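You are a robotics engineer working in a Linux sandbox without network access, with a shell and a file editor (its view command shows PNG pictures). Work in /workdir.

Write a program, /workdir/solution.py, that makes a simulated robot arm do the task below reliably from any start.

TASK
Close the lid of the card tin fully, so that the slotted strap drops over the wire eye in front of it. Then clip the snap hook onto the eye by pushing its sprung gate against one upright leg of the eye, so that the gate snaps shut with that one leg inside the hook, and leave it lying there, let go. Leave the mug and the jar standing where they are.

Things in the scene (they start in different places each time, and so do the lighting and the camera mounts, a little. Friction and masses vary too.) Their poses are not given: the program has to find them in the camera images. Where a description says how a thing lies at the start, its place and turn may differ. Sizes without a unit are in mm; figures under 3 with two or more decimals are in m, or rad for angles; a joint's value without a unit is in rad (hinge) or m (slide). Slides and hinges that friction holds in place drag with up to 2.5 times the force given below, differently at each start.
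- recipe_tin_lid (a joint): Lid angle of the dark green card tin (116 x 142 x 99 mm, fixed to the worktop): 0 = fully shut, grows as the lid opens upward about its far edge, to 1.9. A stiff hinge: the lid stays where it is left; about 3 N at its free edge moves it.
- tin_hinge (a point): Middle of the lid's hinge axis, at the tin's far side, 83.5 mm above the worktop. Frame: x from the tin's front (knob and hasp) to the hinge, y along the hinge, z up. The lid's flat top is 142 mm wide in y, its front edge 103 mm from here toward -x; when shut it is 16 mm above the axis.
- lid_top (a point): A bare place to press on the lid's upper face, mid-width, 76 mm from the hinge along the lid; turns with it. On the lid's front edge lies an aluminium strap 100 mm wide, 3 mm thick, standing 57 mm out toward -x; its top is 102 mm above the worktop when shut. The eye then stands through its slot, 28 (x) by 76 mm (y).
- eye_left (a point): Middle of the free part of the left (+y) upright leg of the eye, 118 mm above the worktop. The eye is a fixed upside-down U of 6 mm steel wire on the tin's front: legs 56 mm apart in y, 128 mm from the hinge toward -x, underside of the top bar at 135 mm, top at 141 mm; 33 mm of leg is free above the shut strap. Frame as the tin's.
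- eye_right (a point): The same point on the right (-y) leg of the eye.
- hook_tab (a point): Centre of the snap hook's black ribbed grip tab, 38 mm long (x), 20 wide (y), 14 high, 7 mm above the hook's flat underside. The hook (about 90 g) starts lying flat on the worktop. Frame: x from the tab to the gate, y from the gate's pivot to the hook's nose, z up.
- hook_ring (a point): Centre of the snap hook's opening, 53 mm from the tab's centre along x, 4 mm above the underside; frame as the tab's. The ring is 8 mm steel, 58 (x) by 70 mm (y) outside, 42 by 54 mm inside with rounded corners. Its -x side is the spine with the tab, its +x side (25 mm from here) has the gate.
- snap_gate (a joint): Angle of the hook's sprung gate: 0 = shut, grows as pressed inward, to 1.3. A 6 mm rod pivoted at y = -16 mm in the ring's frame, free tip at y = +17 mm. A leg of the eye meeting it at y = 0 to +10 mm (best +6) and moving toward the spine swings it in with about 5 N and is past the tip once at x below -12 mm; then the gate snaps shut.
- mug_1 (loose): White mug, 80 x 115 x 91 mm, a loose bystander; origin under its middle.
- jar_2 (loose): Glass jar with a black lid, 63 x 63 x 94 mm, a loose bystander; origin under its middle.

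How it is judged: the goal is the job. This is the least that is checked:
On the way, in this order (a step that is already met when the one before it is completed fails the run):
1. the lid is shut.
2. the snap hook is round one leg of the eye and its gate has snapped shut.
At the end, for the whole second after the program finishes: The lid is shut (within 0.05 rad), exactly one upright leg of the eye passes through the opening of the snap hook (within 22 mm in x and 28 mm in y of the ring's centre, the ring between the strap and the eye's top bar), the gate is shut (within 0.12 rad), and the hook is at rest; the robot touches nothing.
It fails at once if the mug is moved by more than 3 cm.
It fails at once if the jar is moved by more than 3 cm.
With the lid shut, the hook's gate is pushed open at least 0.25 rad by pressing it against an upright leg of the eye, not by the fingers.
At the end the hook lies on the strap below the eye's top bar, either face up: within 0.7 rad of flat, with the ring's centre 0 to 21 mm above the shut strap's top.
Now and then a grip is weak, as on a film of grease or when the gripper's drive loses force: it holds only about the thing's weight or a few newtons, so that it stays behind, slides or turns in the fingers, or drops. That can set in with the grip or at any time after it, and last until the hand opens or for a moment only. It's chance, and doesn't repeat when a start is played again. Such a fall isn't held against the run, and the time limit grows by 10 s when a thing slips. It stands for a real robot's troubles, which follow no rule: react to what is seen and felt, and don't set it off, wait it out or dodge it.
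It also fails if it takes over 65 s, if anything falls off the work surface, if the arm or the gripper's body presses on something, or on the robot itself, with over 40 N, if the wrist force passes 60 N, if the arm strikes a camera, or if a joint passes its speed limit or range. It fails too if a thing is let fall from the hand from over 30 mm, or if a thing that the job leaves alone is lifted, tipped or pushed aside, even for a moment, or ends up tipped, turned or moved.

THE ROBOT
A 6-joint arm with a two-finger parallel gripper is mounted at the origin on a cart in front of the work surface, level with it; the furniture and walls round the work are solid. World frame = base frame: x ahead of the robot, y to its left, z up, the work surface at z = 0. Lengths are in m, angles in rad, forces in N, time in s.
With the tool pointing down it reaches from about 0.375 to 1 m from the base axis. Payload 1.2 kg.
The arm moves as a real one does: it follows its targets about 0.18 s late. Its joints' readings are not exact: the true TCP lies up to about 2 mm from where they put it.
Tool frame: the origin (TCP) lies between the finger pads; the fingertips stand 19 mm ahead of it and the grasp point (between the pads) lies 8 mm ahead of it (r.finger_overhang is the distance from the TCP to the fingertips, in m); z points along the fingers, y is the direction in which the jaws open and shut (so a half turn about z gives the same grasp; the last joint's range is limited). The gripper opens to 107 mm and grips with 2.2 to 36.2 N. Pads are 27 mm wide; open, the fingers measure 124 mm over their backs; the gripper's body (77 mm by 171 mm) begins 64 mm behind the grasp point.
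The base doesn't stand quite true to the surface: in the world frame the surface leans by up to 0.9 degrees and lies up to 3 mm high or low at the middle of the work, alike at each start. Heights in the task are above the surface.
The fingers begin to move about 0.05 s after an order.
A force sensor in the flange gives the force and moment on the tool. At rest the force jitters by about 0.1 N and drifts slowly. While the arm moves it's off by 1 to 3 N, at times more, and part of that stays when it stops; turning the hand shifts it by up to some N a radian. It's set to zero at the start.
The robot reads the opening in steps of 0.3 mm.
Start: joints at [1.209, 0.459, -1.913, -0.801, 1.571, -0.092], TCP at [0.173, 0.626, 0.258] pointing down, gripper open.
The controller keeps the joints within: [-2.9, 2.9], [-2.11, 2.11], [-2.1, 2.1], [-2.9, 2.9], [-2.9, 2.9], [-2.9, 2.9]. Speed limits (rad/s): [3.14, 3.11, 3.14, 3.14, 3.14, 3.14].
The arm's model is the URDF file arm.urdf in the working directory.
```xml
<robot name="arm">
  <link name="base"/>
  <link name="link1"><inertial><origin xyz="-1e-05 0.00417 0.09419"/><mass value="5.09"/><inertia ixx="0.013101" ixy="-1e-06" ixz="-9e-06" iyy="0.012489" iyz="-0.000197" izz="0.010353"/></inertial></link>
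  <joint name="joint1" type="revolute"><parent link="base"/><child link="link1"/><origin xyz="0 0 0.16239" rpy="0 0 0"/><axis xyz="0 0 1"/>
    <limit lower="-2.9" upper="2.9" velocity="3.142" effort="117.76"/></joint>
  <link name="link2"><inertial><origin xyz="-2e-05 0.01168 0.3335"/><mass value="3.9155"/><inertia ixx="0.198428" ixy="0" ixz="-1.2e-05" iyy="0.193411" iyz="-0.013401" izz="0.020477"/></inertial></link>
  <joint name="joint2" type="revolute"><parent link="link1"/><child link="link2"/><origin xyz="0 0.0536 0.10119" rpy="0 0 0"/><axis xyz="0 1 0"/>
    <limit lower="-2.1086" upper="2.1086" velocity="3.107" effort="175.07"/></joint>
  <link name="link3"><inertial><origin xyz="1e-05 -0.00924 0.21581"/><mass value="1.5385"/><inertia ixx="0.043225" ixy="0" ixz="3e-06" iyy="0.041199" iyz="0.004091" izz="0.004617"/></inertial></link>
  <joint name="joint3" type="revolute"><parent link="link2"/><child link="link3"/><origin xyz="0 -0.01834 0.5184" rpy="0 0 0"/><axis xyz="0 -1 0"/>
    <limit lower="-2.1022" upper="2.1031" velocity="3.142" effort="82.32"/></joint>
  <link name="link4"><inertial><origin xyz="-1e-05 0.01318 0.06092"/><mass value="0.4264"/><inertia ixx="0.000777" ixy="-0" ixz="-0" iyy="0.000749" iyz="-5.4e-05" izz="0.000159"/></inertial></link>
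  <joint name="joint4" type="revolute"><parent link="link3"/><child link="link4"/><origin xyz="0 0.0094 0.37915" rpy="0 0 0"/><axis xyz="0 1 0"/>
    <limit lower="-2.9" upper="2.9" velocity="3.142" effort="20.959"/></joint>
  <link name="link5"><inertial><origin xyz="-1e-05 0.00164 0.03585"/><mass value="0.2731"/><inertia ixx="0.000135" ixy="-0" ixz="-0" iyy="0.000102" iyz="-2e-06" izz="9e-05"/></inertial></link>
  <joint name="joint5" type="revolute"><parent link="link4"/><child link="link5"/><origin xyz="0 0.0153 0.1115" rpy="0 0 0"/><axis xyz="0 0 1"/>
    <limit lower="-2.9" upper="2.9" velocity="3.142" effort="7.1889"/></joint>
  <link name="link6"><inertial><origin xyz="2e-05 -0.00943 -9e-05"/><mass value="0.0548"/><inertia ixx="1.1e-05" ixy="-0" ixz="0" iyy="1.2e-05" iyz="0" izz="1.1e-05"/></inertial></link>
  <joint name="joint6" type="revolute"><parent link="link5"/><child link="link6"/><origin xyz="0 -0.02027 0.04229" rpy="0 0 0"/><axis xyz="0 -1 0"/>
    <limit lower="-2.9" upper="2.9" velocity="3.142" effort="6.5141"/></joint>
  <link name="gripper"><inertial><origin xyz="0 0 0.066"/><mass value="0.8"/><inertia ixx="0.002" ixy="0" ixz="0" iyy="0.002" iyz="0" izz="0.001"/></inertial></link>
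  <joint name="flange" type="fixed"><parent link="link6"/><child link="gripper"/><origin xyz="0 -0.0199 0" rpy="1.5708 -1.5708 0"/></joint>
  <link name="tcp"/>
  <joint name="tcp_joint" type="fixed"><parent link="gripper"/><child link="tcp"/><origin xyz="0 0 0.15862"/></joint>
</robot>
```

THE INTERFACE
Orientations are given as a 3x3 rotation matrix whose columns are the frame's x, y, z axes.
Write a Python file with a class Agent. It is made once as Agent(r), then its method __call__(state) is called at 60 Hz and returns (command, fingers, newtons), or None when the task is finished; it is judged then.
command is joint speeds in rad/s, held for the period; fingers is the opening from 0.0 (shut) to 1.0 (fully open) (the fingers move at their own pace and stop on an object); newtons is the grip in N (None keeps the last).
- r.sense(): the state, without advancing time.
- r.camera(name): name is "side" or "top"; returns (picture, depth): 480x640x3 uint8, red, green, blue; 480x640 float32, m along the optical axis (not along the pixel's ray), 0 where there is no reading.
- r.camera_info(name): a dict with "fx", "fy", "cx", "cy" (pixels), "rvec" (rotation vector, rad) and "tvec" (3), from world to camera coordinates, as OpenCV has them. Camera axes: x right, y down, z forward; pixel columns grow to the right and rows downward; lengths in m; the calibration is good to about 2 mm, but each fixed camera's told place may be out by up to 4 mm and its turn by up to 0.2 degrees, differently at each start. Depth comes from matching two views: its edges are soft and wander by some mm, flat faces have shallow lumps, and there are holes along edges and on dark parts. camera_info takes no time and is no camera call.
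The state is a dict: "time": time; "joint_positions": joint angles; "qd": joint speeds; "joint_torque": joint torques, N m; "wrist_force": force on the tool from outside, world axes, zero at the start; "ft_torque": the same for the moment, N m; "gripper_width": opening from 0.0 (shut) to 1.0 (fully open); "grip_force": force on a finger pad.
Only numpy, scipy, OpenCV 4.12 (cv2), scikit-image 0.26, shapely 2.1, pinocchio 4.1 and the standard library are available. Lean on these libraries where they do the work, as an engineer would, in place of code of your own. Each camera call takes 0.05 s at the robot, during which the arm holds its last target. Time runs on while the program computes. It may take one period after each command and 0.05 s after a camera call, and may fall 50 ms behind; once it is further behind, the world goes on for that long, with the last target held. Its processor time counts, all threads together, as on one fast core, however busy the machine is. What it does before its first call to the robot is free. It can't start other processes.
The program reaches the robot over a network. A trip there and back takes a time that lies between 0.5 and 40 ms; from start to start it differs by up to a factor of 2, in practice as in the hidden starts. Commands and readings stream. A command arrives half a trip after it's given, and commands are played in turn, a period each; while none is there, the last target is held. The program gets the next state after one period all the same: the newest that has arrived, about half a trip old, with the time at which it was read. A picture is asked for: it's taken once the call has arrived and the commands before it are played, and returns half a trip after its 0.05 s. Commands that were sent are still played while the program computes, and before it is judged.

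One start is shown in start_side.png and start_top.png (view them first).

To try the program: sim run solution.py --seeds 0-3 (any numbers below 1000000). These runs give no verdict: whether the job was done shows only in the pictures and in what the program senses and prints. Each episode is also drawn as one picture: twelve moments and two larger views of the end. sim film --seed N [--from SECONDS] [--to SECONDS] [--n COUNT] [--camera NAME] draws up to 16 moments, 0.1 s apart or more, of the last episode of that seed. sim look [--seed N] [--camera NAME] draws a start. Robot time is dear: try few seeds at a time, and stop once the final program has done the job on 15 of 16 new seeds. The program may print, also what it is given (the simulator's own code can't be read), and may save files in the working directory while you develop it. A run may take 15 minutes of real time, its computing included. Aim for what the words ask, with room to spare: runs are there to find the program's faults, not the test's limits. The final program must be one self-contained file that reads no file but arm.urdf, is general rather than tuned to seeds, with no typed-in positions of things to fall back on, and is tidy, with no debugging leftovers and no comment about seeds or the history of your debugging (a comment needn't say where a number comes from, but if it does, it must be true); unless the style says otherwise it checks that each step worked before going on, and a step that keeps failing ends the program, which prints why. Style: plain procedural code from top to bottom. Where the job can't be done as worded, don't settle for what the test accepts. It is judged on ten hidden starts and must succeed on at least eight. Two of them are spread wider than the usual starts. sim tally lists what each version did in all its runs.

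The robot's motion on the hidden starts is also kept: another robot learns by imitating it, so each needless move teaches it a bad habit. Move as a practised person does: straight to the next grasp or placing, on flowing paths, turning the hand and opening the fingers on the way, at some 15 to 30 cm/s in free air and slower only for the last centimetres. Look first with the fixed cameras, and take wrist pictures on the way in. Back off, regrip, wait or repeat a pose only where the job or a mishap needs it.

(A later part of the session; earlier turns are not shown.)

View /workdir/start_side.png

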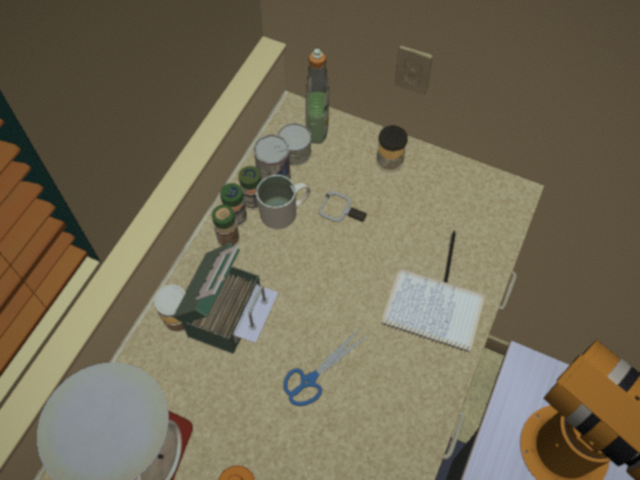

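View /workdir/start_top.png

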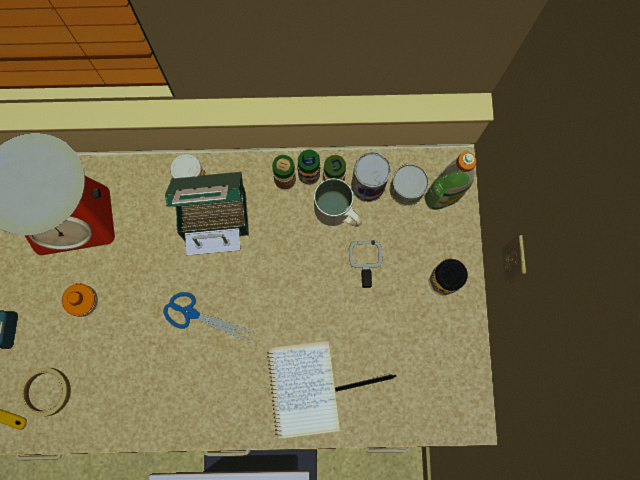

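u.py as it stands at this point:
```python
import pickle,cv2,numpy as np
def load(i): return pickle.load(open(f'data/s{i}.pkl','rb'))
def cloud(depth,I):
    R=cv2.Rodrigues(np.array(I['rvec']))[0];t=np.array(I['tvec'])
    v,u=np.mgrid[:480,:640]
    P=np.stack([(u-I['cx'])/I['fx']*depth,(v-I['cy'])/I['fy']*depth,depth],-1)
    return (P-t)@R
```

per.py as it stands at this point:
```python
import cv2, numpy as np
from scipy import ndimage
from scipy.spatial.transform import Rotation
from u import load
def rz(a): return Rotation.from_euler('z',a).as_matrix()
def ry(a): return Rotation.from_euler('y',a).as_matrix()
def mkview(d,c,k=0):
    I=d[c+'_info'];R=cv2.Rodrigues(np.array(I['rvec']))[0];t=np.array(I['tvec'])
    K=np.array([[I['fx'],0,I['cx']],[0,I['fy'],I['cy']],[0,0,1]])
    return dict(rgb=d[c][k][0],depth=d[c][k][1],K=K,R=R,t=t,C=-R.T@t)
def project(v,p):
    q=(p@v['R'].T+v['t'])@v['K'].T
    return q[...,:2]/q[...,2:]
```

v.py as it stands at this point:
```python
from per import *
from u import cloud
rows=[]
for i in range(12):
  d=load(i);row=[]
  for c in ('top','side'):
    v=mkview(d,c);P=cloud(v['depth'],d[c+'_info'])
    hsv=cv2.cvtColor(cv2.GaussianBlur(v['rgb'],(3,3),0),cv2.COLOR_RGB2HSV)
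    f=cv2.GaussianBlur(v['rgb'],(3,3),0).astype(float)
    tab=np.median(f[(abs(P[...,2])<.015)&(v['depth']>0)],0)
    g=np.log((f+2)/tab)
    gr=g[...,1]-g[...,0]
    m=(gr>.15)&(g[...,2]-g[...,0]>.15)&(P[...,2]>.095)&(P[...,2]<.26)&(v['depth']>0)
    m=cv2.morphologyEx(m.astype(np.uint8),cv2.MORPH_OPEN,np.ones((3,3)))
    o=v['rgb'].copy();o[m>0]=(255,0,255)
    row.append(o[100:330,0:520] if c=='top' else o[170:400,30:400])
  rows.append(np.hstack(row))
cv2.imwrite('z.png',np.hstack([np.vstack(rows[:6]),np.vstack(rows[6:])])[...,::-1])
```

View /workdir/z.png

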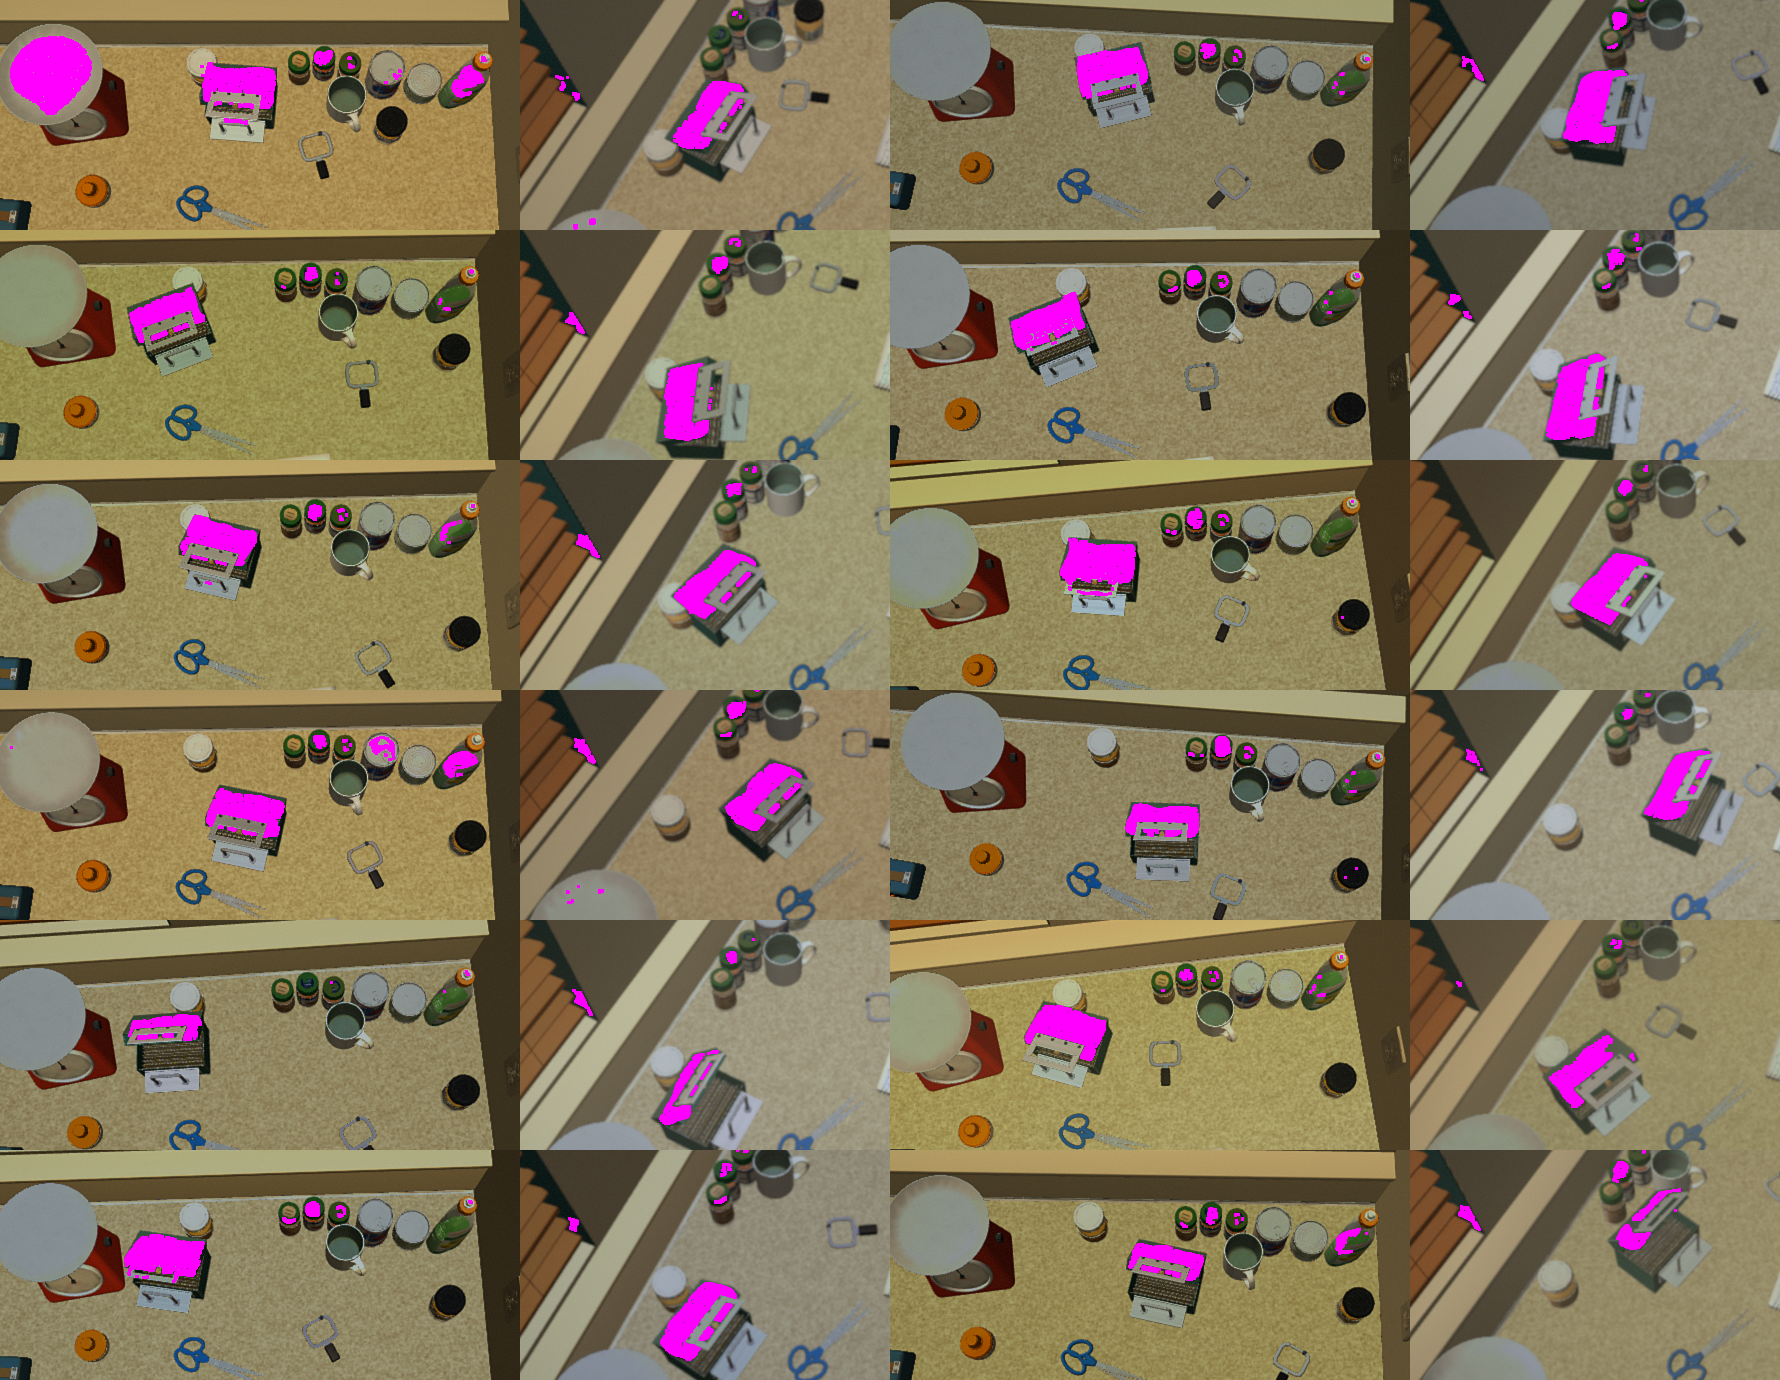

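```bash
cd /workdir; cat > per.py <<'E'
import cv2, numpy as np
from scipy import ndimage
from scipy.optimize import least_squares
from scipy.spatial.transform import Rotation
from u import load
HINGE_Z=0.0835; LID_H=0.016; STRAP_H=0.0185
G=dict(sx0=-0.160,sx1=-0.108,sy=0.052,sz=0.092,s0=0.088,back=0.0,lh=0.016,lw=.071,lf=.103,sf=.160,sw=.05)
def rz(a):
    c,s=np.cos(a),np.sin(a); return np.array([[c,-s,0],[s,c,0],[0,0,1]])
def ry(a):
    c,s=np.cos(a),np.sin(a); return np.array([[c,0,s],[0,1,0],[-s,0,c]])
def mkview(d,c,k=0):
    I=d[c+'_info'];R=cv2.Rodrigues(np.array(I['rvec']))[0];t=np.array(I['tvec'])
    K=np.array([[I['fx'],0,I['cx']],[0,I['fy'],I['cy']],[0,0,1]])
    rgb,depth=d[c][k]
    v=dict(rgb=rgb,depth=depth,K=K,R=R,t=t,C=-R.T@t)
    v['log']=np.log(cv2.GaussianBlur(rgb.astype(np.float32),(0,0),0.7)+12)
    return v
def project(v,p):
    q=(p@v['R'].T+v['t'])@v['K'].T
    return q[...,:2]/q[...,2:]
def cloud(v,step=2):
    r,c=np.mgrid[0:480:step,0:640:step];z=v['depth'][::step,::step]
    return (np.stack([c*z,r*z,z],-1)@np.linalg.inv(v['K']).T-v['t'])@v['R']
def sample(img,uv):
    uv=uv.astype(np.float32)
    return cv2.remap(img,uv[...,0],uv[...,1],cv2.INTER_LINEAR,borderMode=cv2.BORDER_REPLICATE)
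def table(v):
    P=cloud(v,4);m=(abs(P[...,2])<.025)&(P[...,0]>.3)
    p=P[m];col=v['log'][::4,::4][m]
    for k in range(4):
        A=np.c_[p[:,:2],np.ones(len(p))];w=np.linalg.lstsq(A,p[:,2],rcond=None)[0];r=p[:,2]-A@w;p=p[abs(r)<2.2*r.std()]
    return w,np.median(col,0)
def grid(xs,ys,z):
    return np.array([(x,y,z) for x in xs for y in ys])
def on_lid(p,a): return p@ry(a).T+[0,0,HINGE_Z]
def coarse_tin(views):
    seeds=[]
    for v in views:
        g=v['log']-v['tab']
        green=(g[...,1]-g[...,0]>.12)&(g[...,2]-g[...,0]>.12)&(g[...,0]<-.45)
        v['green']=green.astype(np.float32);v['metal']=(g[...,2]>-.15).astype(np.float32)
        P=cloud(v);m=green[::2,::2]&(P[...,2]>.09)&(P[...,2]<.23)
        seeds.append(P[m])
    p=np.vstack(seeds)
    H,xe,ye=np.histogram2d(p[:,0],p[:,1],bins=[np.arange(.25,1,.01),np.arange(-.6,.6,.01)])
    i,j=np.unravel_index(ndimage.uniform_filter(np.sqrt(H),(11,15)).argmax(),H.shape)
    c=np.median(p[np.hypot(p[:,0]-xe[i],p[:,1]-ye[j])<.09],0)
    lid=grid(np.linspace(-.08,-.012,4),np.linspace(-.063,.063,5),LID_H)
    strap=np.vstack([grid([-.1,-.151],np.linspace(-.044,.044,5),STRAP_H)])
    shelf=grid([-.153,-.143],np.linspace(-.044,.044,5),G['sz'])
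    def score(yaw,a,xy):
        pts=np.vstack([on_lid(lid,a),on_lid(strap,a),shelf])@rz(yaw).T
        pts=pts[None]+np.c_[xy,np.zeros(len(xy))][:,None]
        s=0
        for v in views:
            uv=project(v,pts)
            dz=sample(v['depth'],uv.round())-(pts@v['R'][2]+v['t'][2])
            cls=np.hstack([sample(v['green'],uv[:,:20]),sample(v['metal'],uv[:,20:])])
            s=s+(cls*(1+1/(1+(dz/.015)**2))).mean(1)/4
        return s
    off=grid(np.arange(-.03,.031,.01),np.arange(-.03,.031,.01),0)[:,:2]
    best=[]
    for yaw in np.arange(-.9,.91,.15):
        for a in np.arange(0,1.6,.15):
            xy=c[:2]-(rz(yaw)@on_lid(np.array([-.055,0,LID_H]),a))[:2]+off
            s=score(yaw,a,xy);best.append((s.max(),*xy[s.argmax()],yaw,a))
    b=max(best);best=[]
    for yaw in b[3]+np.arange(-.12,.121,.04):
        for a in b[4]+np.arange(-.12,.121,.04):
            xy=np.array(b[1:3])+off*.3
            s=score(yaw,a,xy);best.append((s.max(),*xy[s.argmax()],yaw,a))
    return max(best)
def tin_edges(a,G=G):
    lw,lf,lh,bk,s0,sf,sw=G['lw'],-G['lf'],G['lh'],G['back'],-G['s0'],-G['sf'],G['sw'];h=STRAP_H
    L=[[(bk,-lw,lh),(bk,lw,lh)],[(bk,lw,lh),(lf,lw,lh)],[(bk,-lw,lh),(lf,-lw,lh)],
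       [(s0,-sw,h),(s0,sw,h)],[(s0,sw,h),(sf,sw,h)],[(s0,-sw,h),(sf,-sw,h)],[(sf,-sw,h),(sf,sw,h)],
       [(-.114,-.038,h),(-.114,.038,h)],[(-.142,-.038,h),(-.142,.038,h)]]
    x0,x1,y,z=G['sx0'],G['sx1'],G['sy'],G['sz']
    S=[[(x0,-y,z),(x0,y,z)],[(x0,y,z),(x1,y,z)],[(x0,-y,z),(x1,-y,z)]]
    return np.vstack([on_lid(np.array(L),a),S])
E
cat > v.py <<'E'
from per import *
import time
tiles=[]
for i in range(12):
  d=load(i);vs=[mkview(d,c) for c in ('top','side')]
  t=time.time()
  for v in vs: v['plane'],v['tab']=table(v)
  b=coarse_tin(vs);print(i,np.round(b,3),time.time()-t)
  E=tin_edges(b[4])@rz(b[3]).T+[b[1],b[2],0]
  for v in vs:
    uv=project(v,E);c=uv.reshape(-1,2).mean(0).astype(int)-60
    o=cv2.resize(v['rgb'][c[1]:c[1]+120,c[0]:c[0]+120],None,fx=3,fy=3,interpolation=2)
    for s in ((uv-c+.5)*3-.5): cv2.line(o,*map(tuple,(s*16).astype(int)),(255,0,0),1,16,4)
    tiles.append(o)
cv2.imwrite('z.png',np.vstack([np.hstack(tiles[i:i+6]) for i in range(0,24,6)])[...,::-1])
E
python3 v.py
```

View /workdir/z.png

```text
0 [ 0.684  0.737 -0.    -0.07   0.53 ] 1.3406116962432861
1 [0.76  0.72  0.136 0.38  0.56 ] 0.12281370162963867
2 [ 0.766  0.742  0.02  -0.26   0.53 ] 0.1375565528869629
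3 [ 0.782  0.649 -0.033 -0.23   0.64 ] 0.133589506149292
4 [0.657 0.706 0.118 0.04  0.93 ] 0.1223292350769043
5 [ 0.77   0.708  0.124 -0.19   0.67 ] 0.12514901161193848
6 [0.812 0.75  0.038 0.3   0.45 ] 0.126082181930542
7 [0.767 0.7   0.137 0.37  0.71 ] 0.11305999755859375
8 [ 0.784  0.731  0.026 -0.15   0.49 ] 0.12307190895080566
9 [ 0.697  0.621 -0.056  0.08   0.86 ] 0.11399459838867188
10 [ 0.749  0.712  0.072 -0.38   0.45 ] 0.11662077903747559
11 [ 0.604  0.675 -0.092 -0.19   0.94 ] 0.09948468208312988
```

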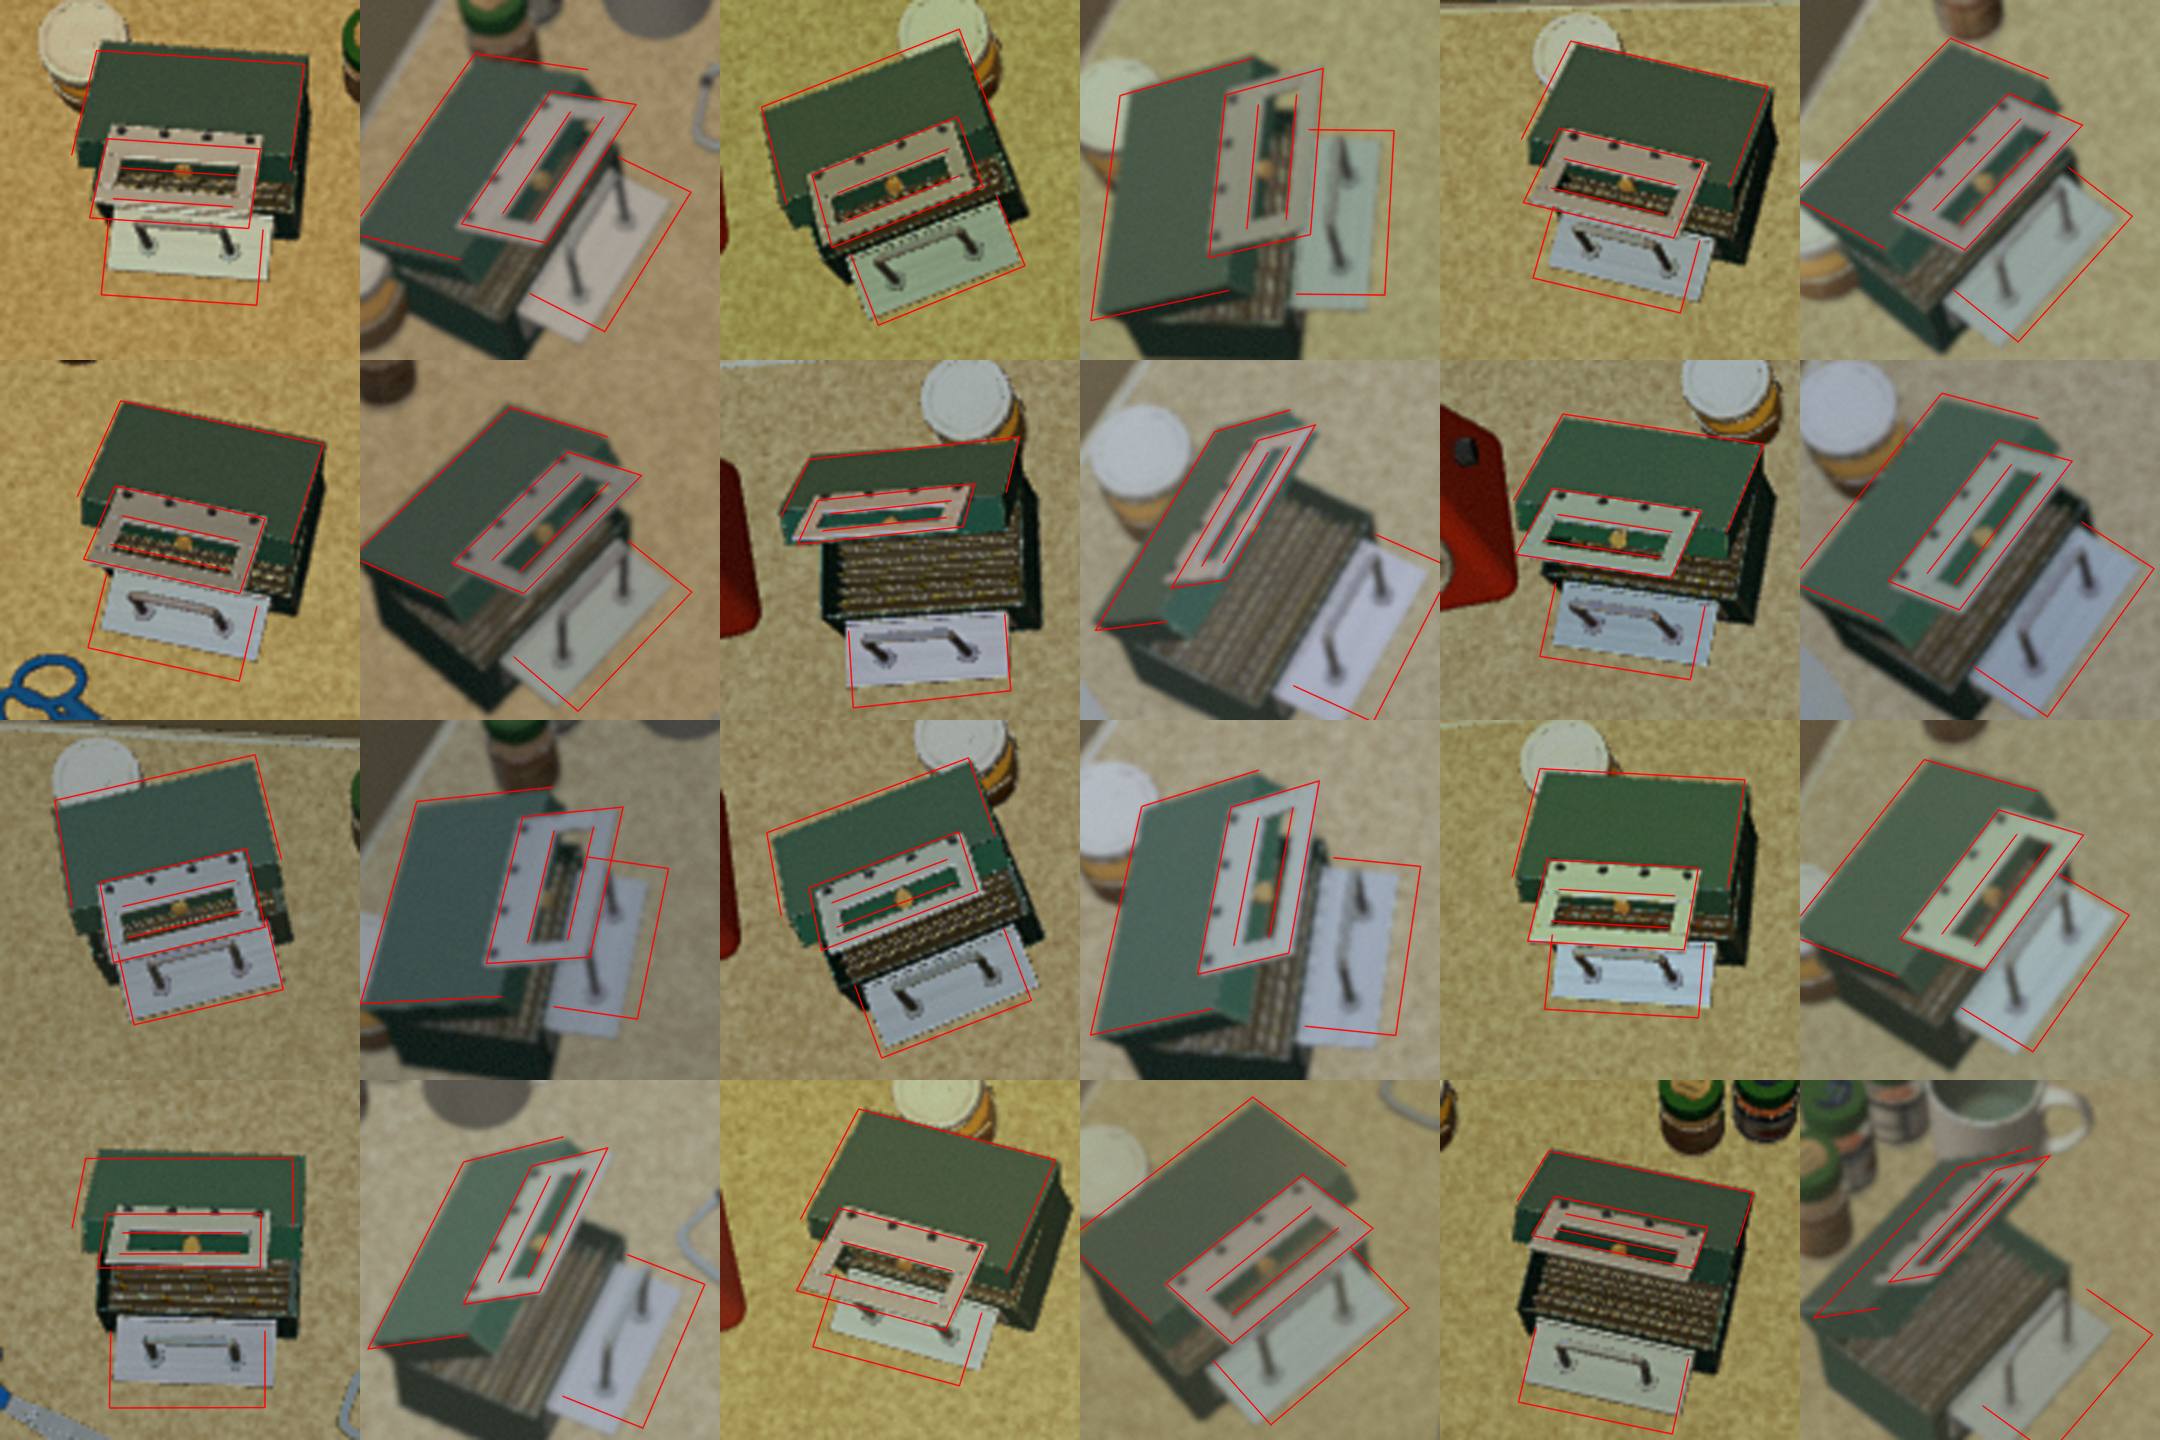

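```bash
cd /workdir; cat >> per.py <<'E'
def match_lines(v,segs,rod,reach):
    """for pieces of model lines -> image normal, target offset, strength"""
    uv=project(v,segs);mid=uv.mean(1);d=uv[:,1]-uv[:,0];L=np.linalg.norm(d,axis=1,keepdims=True)
    n=d[:,::-1]*[1,-1]/np.maximum(L,1e-6)
    t=np.arange(-reach-4,reach+4.01,.5)
    prof=np.mean([sample(v['log'],(mid+f*d)[:,None]+t[None,:,None]*n[:,None]) for f in (-.33,0,.33)],0)
    k=np.arange(8,len(t)-8)
    step=np.linalg.norm(prof[:,k+2]-prof[:,k-2],axis=2)
    a,b=prof[:,k]-prof[:,k-6],prof[:,k]-prof[:,k+6]
    ridge=np.sqrt(np.maximum((a*b).sum(2),0))
    resp=np.where(rod[:,None],ridge,step)
    peak=(resp[:,1:-1]>=resp[:,:-2])&(resp[:,1:-1]>resp[:,2:])
    j=(peak*np.sqrt(resp[:,1:-1])*np.exp(-.5*(t[k][1:-1]/reach)**2)).argmax(1)+1
    i=np.arange(len(j));l,c,r=resp[i,j-1],resp[i,j],resp[i,j+1]
    off=t[k][j]+.25*np.clip((l-r)/np.minimum(l-2*c+r,-1e-6),-1,1)
    return n,(n*mid).sum(1)+off,c*peak[i,j-1]
def split(segs,step=.009):
    out=[];idx=[]
    for i,(a,b) in enumerate(np.array(segs,float)):
        n=max(1,round(np.linalg.norm(b-a)/step));f=np.linspace(0,1,n+1)[:,None];p=a+f*(b-a)
        out+=list(zip(p[:-1],p[1:]));idx+=[i]*n
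    return np.array(out)
def tin_model(a,G):
    E=tin_edges(a,G)
    legs=np.array([[(-.128,y,G['sz']+.010),(-.128,y,.128)] for y in (-.028,.028)])
    E=np.vstack([E,legs]);N=[14,10,10,10,7,7,10,7,7,10,4,4,4,4]
    out=[];rod=[]
    for i,((p,q),n) in enumerate(zip(E,N)):
        f=np.linspace(.06,.94,n+1)[:,None];s=p+f*(q-p);out.append(np.stack([s[:-1],s[1:]],1));rod+=[i>=12]*n
    return np.vstack(out),np.array(rod)
def place(p,x,z): return p@rz(x[2]).T+[x[0],x[1],z]
def fit_tin(v,x,z,G):
    for reach in (5,4,2.5,2):
        S,rod=tin_model(x[3],G);n,tg,c=match_lines(v,place(S,x,z),rod,reach)
        w=np.minimum(c/.2,1)
        f=lambda x:w*((project(v,place(tin_model(x[3],G)[0].mean(1),x,z))*n).sum(1)-tg)
        r=least_squares(f,x,loss='cauchy',f_scale=reach/4,x_scale=[.001,.001,.02,.02],max_nfev=8);x=r.x
    return x,(n,tg,w),np.mean((abs(r.fun)<.7*w)&(w>.3))
E
cat > v.py <<'E'
from per import *
import time,pickle
G.update(sz=.075,sx0=-.155,sx1=-.11,sy=.05)
V=[];X=[];Z=[]
for i in range(12):
  d=load(i);vs=[mkview(d,c) for c in ('top','side')]
  for v in vs: v['plane'],v['tab']=table(v)
  b=coarse_tin(vs)
  for v in vs: V.append(v);X.append(np.array(b[1:]));Z.append(-.007*b[2])
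keys=['sx0','sy','sz','s0','back','lw','sf','sw']
for it in range(4):
  M=[fit_tin(v,x,z,G) for v,x,z in zip(V,X,Z)];X=[m[0] for m in M]
  def f(p):
    g=dict(G);g.update(zip(keys,p));r=[]
    for k,(v,m,z) in enumerate(zip(V,M,Z)):
      x=p[len(keys)+4*k:][:4];n,tg,w=m[1]
      r.append(w*((project(v,place(tin_model(x[3],g)[0].mean(1),x,z))*n).sum(1)-tg))
    return np.concatenate(r)
  r=least_squares(f,np.r_[[G[k] for k in keys],np.ravel(X)],loss='cauchy',f_scale=.5,x_scale='jac',max_nfev=10)
  G.update(zip(keys,r.x));print({k:round(G[k]*1e3,1) for k in keys})
tiles=[]
for k,(v,m,z) in enumerate(zip(V,M,Z)):
    x=m[0];print(k//2,x.round(4),place(np.array([-.128,.028,0]),x,0).round(4),round(m[2],2))
    uv=project(v,place(tin_model(x[3],G)[0],x,z));c=uv.reshape(-1,2).mean(0).astype(int)-60
    o=cv2.resize(v['rgb'][c[1]:c[1]+120,c[0]:c[0]+120],None,fx=3,fy=3,interpolation=2)
    for s in ((uv-c+.5)*3-.5): cv2.line(o,*map(tuple,(s*16).astype(int)),(255,0,0),1,16,4)
    tiles.append(o)
cv2.imwrite('z.png',np.vstack([np.hstack(tiles[i:i+6]) for i in range(0,24,6)])[...,::-1])
E
python3 v.py
```

View /workdir/z.png

```text
{'sx0': np.float64(-156.5), 'sy': np.float64(50.4), 'sz': np.float64(80.3), 's0': np.float64(85.3), 'back': np.float64(-2.1), 'lw': np.float64(71.0), 'sf': np.float64(159.4), 'sw': np.float64(50.5)}
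{'sx0': np.float64(-155.7), 'sy': np.float64(52.9), 'sz': np.float64(75.5), 's0': np.float64(84.8), 'back': np.float64(-2.2), 'lw': np.float64(71.0), 'sf': np.float64(159.6), 'sw': np.float64(50.6)}
{'sx0': np.float64(-155.3), 'sy': np.float64(54.5), 'sz': np.float64(70.5), 's0': np.float64(84.8), 'back': np.float64(-2.2), 'lw': np.float64(71.0), 'sf': np.float64(159.5), 'sw': np.float64(50.6)}
{'sx0': np.float64(-155.8), 'sy': np.float64(54.7), 'sz': np.float64(69.8), 's0': np.float64(84.8), 'back': np.float64(-2.2), 'lw': np.float64(71.0), 'sf': np.float64(159.5), 'sw': np.float64(50.6)}
0 [ 0.7453 -0.0036 -0.0816  0.5284] [0.62   0.0348 0.    ] 0.75
0 [ 0.7366  0.0043 -0.069   0.5453] [0.6108 0.0411 0.    ] 0.8
1 [0.7156 0.1364 0.357  0.5944] [0.5859 0.1179 0.    ] 0.83
1 [0.718  0.1317 0.369  0.5897] [0.5885 0.1116 0.    ] 0.76
2 [ 0.7424  0.0151 -0.2672  0.5067] [0.6263 0.076  0.    ] 0.74
2 [ 0.7418  0.0228 -0.2553  0.5281] [0.6251 0.0822 0.    ] 0.77
3 [ 0.6517 -0.0353 -0.2228  0.5847] [0.533  0.0203 0.    ] 0.8
3 [ 0.6525 -0.0331 -0.2123  0.5932] [0.5332 0.0212 0.    ] 0.81
4 [ 0.7069  0.118  -0.0025  0.9243] [0.579  0.1463 0.    ] 0.7
4 [0.7098 0.1161 0.0081 0.9222] [0.5816 0.143  0.    ] 0.69
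5 [ 0.7073  0.1245 -0.1787  0.6653] [0.5863 0.1749 0.    ] 0.81
5 [ 0.7067  0.1284 -0.1633  0.6673] [0.585  0.1768 0.    ] 0.78
6 [0.7454 0.0393 0.3082 0.4539] [0.6149 0.0271 0.    ] 0.8
6 [0.7482 0.0417 0.3118 0.4803] [0.6177 0.0291 0.    ] 0.76
7 [0.6984 0.1338 0.3865 0.6991] [0.5693 0.1115 0.    ] 0.83
7 [0.6988 0.1389 0.3945 0.7016] [0.5698 0.1155 0.    ] 0.81
8 [ 0.7288  0.0225 -0.1691  0.4887] [0.6073 0.0716 0.    ] 0.78
8 [ 0.7293  0.0239 -0.1566  0.4888] [0.6072 0.0716 0.    ] 0.77
9 [ 0.6267 -0.0641  0.0439  0.83  ] [ 0.4976 -0.0418  0.    ] 0.82
9 [ 0.6207 -0.0591  0.0524  0.8376] [ 0.4915 -0.0379  0.    ] 0.79
10 [ 0.7127  0.0679 -0.3987  0.4272] [0.6056 0.1434 0.    ] 0.74
10 [ 0.7106  0.0739 -0.385   0.4458] [0.6025 0.148  0.    ] 0.72
11 [ 0.6769 -0.0929 -0.206   0.8686] [ 0.5573 -0.0394  0.    ] 0.75
11 [ 0.6892 -0.0883 -0.1858  0.8635] [ 0.5686 -0.0371  0.    ] 0.68
```

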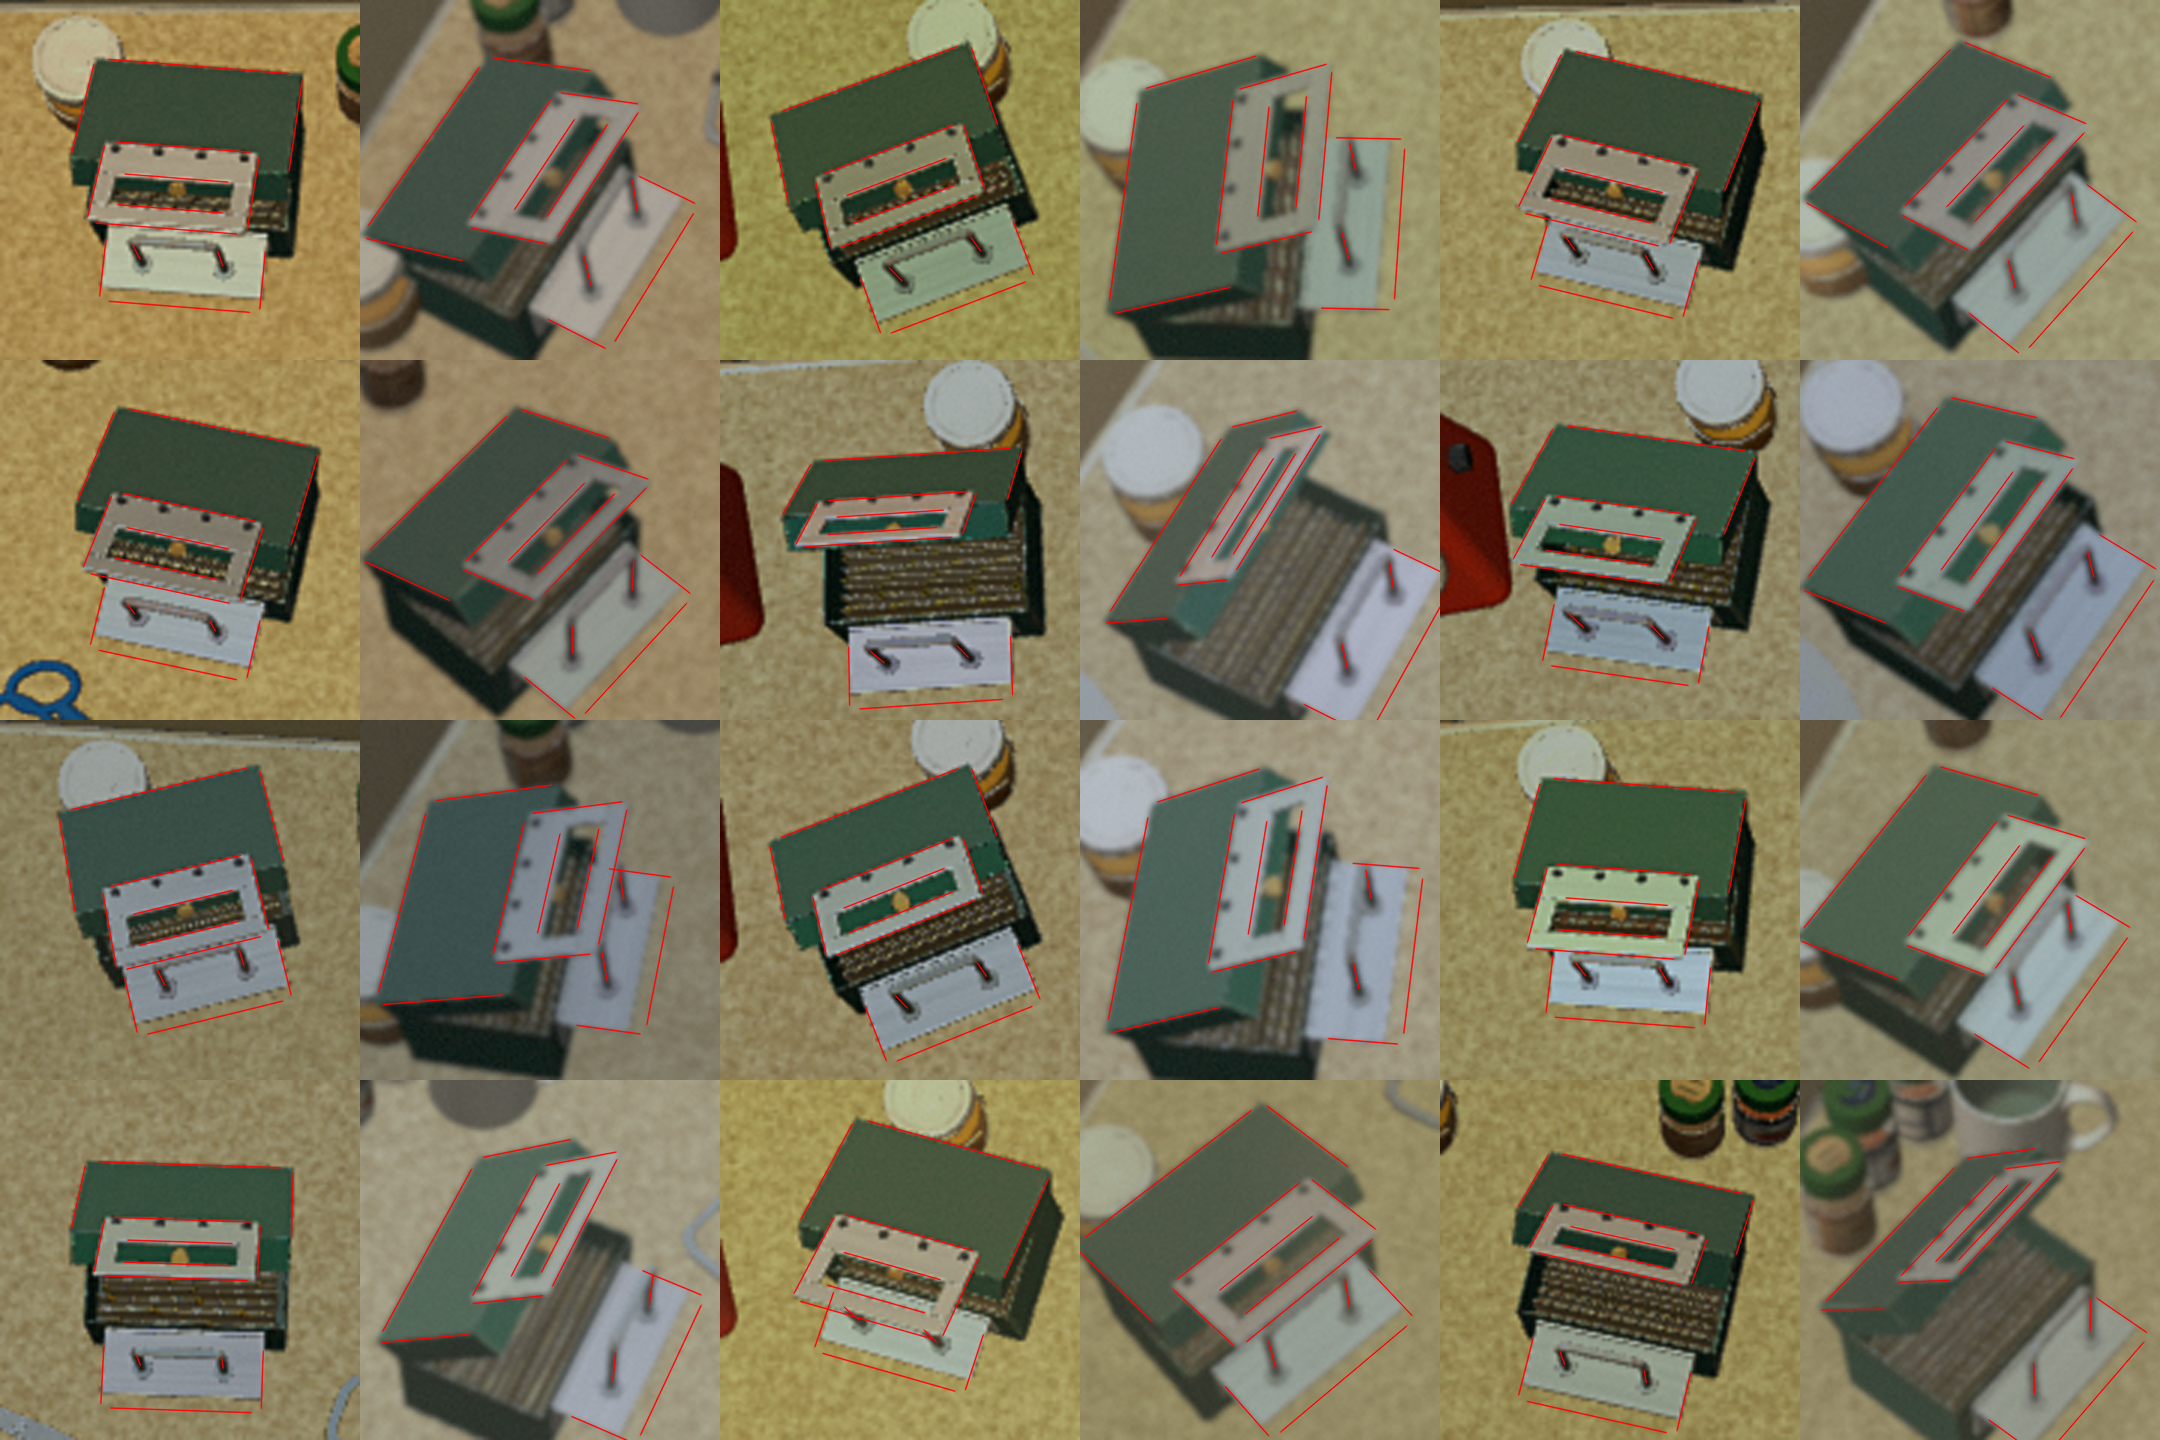

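```bash
cd /workdir; sed -i "s/np.mean(\[sample(v\['log'\]/np.mean([sample(v['lin']/; s/^    return v$/    v['lin']=cv2.GaussianBlur(rgb.astype(np.float32),(0,0),0.7)\/np.median(rgb[200:400,200:500])\n    return v/" per.py; sed -i "s/sz=.075,sx0=-.155,sx1=-.11,sy=.05/sz=.07,sx0=-.146,sx1=-.108,sy=.055,s0=.085/" v.py; python3 v.py
cat > h.py <<'E'
from per import *
tiles=[]
for i,(u,w) in [(0,(322,269)),(2,(387,318)),(3,(376,288)),(4,(372,335)),(9,(329,321)),(10,(275,256))]:
  d=load(i);v=mkview(d,'top');r=v['R'].T@np.linalg.inv(v['K'])@[u,w,1];p=v['C']+r*(.01-v['C'][2])/r[2]
  for c in('top','side'):
    v=mkview(d,c);a,b=np.mgrid[0.11:-.04:-.0004,.075:-.075:-.0004]
    uv=project(v,np.stack([a+p[0],b+p[1],a*0+.006],-1)).astype(np.float32)
    tiles.append(cv2.remap(v['rgb'],uv[...,0],uv[...,1],2))
cv2.imwrite('z.png',np.vstack([np.hstack(tiles[i:i+4]) for i in range(0,12,4)])[...,::-1])
E
python3 h.py
```

View /workdir/z.png

```text
{'sx0': np.float64(-144.8), 'sy': np.float64(54.5), 'sz': np.float64(68.8), 's0': np.float64(84.7), 'back': np.float64(-1.4), 'lw': np.float64(71.2), 'sf': np.float64(158.0), 'sw': np.float64(50.2)}
{'sx0': np.float64(-144.8), 'sy': np.float64(54.5), 'sz': np.float64(68.9), 's0': np.float64(84.7), 'back': np.float64(-1.3), 'lw': np.float64(71.2), 'sf': np.float64(157.7), 'sw': np.float64(50.2)}
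{'sx0': np.float64(-144.8), 'sy': np.float64(54.5), 'sz': np.float64(68.8), 's0': np.float64(84.7), 'back': np.float64(-1.3), 'lw': np.float64(71.2), 'sf': np.float64(157.7), 'sw': np.float64(50.2)}
{'sx0': np.float64(-144.8), 'sy': np.float64(54.5), 'sz': np.float64(68.8), 's0': np.float64(84.7), 'back': np.float64(-1.3), 'lw': np.float64(71.2), 'sf': np.float64(157.7), 'sw': np.float64(50.2)}
0 [ 0.7451 -0.003  -0.0779  0.5265] [0.6197 0.0349 0.    ] 0.86
0 [ 0.737   0.0036 -0.0694  0.5353] [0.6113 0.0404 0.    ] 0.91
1 [0.7157 0.1367 0.3573 0.5881] [0.586  0.1181 0.    ] 0.92
1 [0.7182 0.1309 0.3672 0.5838] [0.5887 0.111  0.    ] 0.92
2 [ 0.742   0.0157 -0.2654  0.5111] [0.6258 0.0763 0.    ] 0.88
2 [ 0.742   0.0223 -0.2565  0.5203] [0.6253 0.0819 0.    ] 0.88
3 [ 0.6517 -0.0347 -0.2194  0.5773] [0.5329 0.0205 0.    ] 0.92
3 [ 0.6523 -0.0339 -0.2149  0.5878] [0.5333 0.0208 0.    ] 0.89
4 [0.7072 0.1188 0.0018 0.9179] [0.5791 0.1466 0.    ] 0.85
4 [0.7099 0.1154 0.007  0.9177] [0.5818 0.1425 0.    ] 0.84
5 [ 0.7074  0.1252 -0.1754  0.6602] [0.5862 0.1751 0.    ] 0.88
5 [ 0.7064  0.1276 -0.1677  0.6633] [0.5849 0.1766 0.    ] 0.89
6 [0.7452 0.0391 0.308  0.4562] [0.6147 0.027  0.    ] 0.93
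6 [0.7484 0.041  0.3111 0.4678] [0.618  0.0284 0.    ] 0.84
7 [0.6983 0.1338 0.3861 0.695 ] [0.5692 0.1116 0.    ] 0.9
7 [0.6989 0.138  0.3923 0.697 ] [0.5699 0.115  0.    ] 0.91
8 [ 0.7288  0.0231 -0.1654  0.4823] [0.6071 0.0718 0.    ] 0.9
8 [ 0.729   0.0234 -0.1587  0.484 ] [0.6071 0.0712 0.    ] 0.87
9 [ 0.6266 -0.064   0.0445  0.8274] [ 0.4975 -0.0418  0.    ] 0.89
9 [ 0.6211 -0.0598  0.0531  0.8299] [ 0.4918 -0.0386  0.    ] 0.9
10 [ 0.7125  0.0684 -0.3957  0.4277] [0.6051 0.1436 0.    ] 0.94
10 [ 0.7105  0.0736 -0.3864  0.4422] [0.6025 0.1478 0.    ] 0.85
11 [ 0.6774 -0.0927 -0.2054  0.8605] [ 0.5578 -0.0392  0.    ] 0.81
11 [ 0.6896 -0.0888 -0.1861  0.8581] [ 0.569  -0.0376  0.    ] 0.84
```

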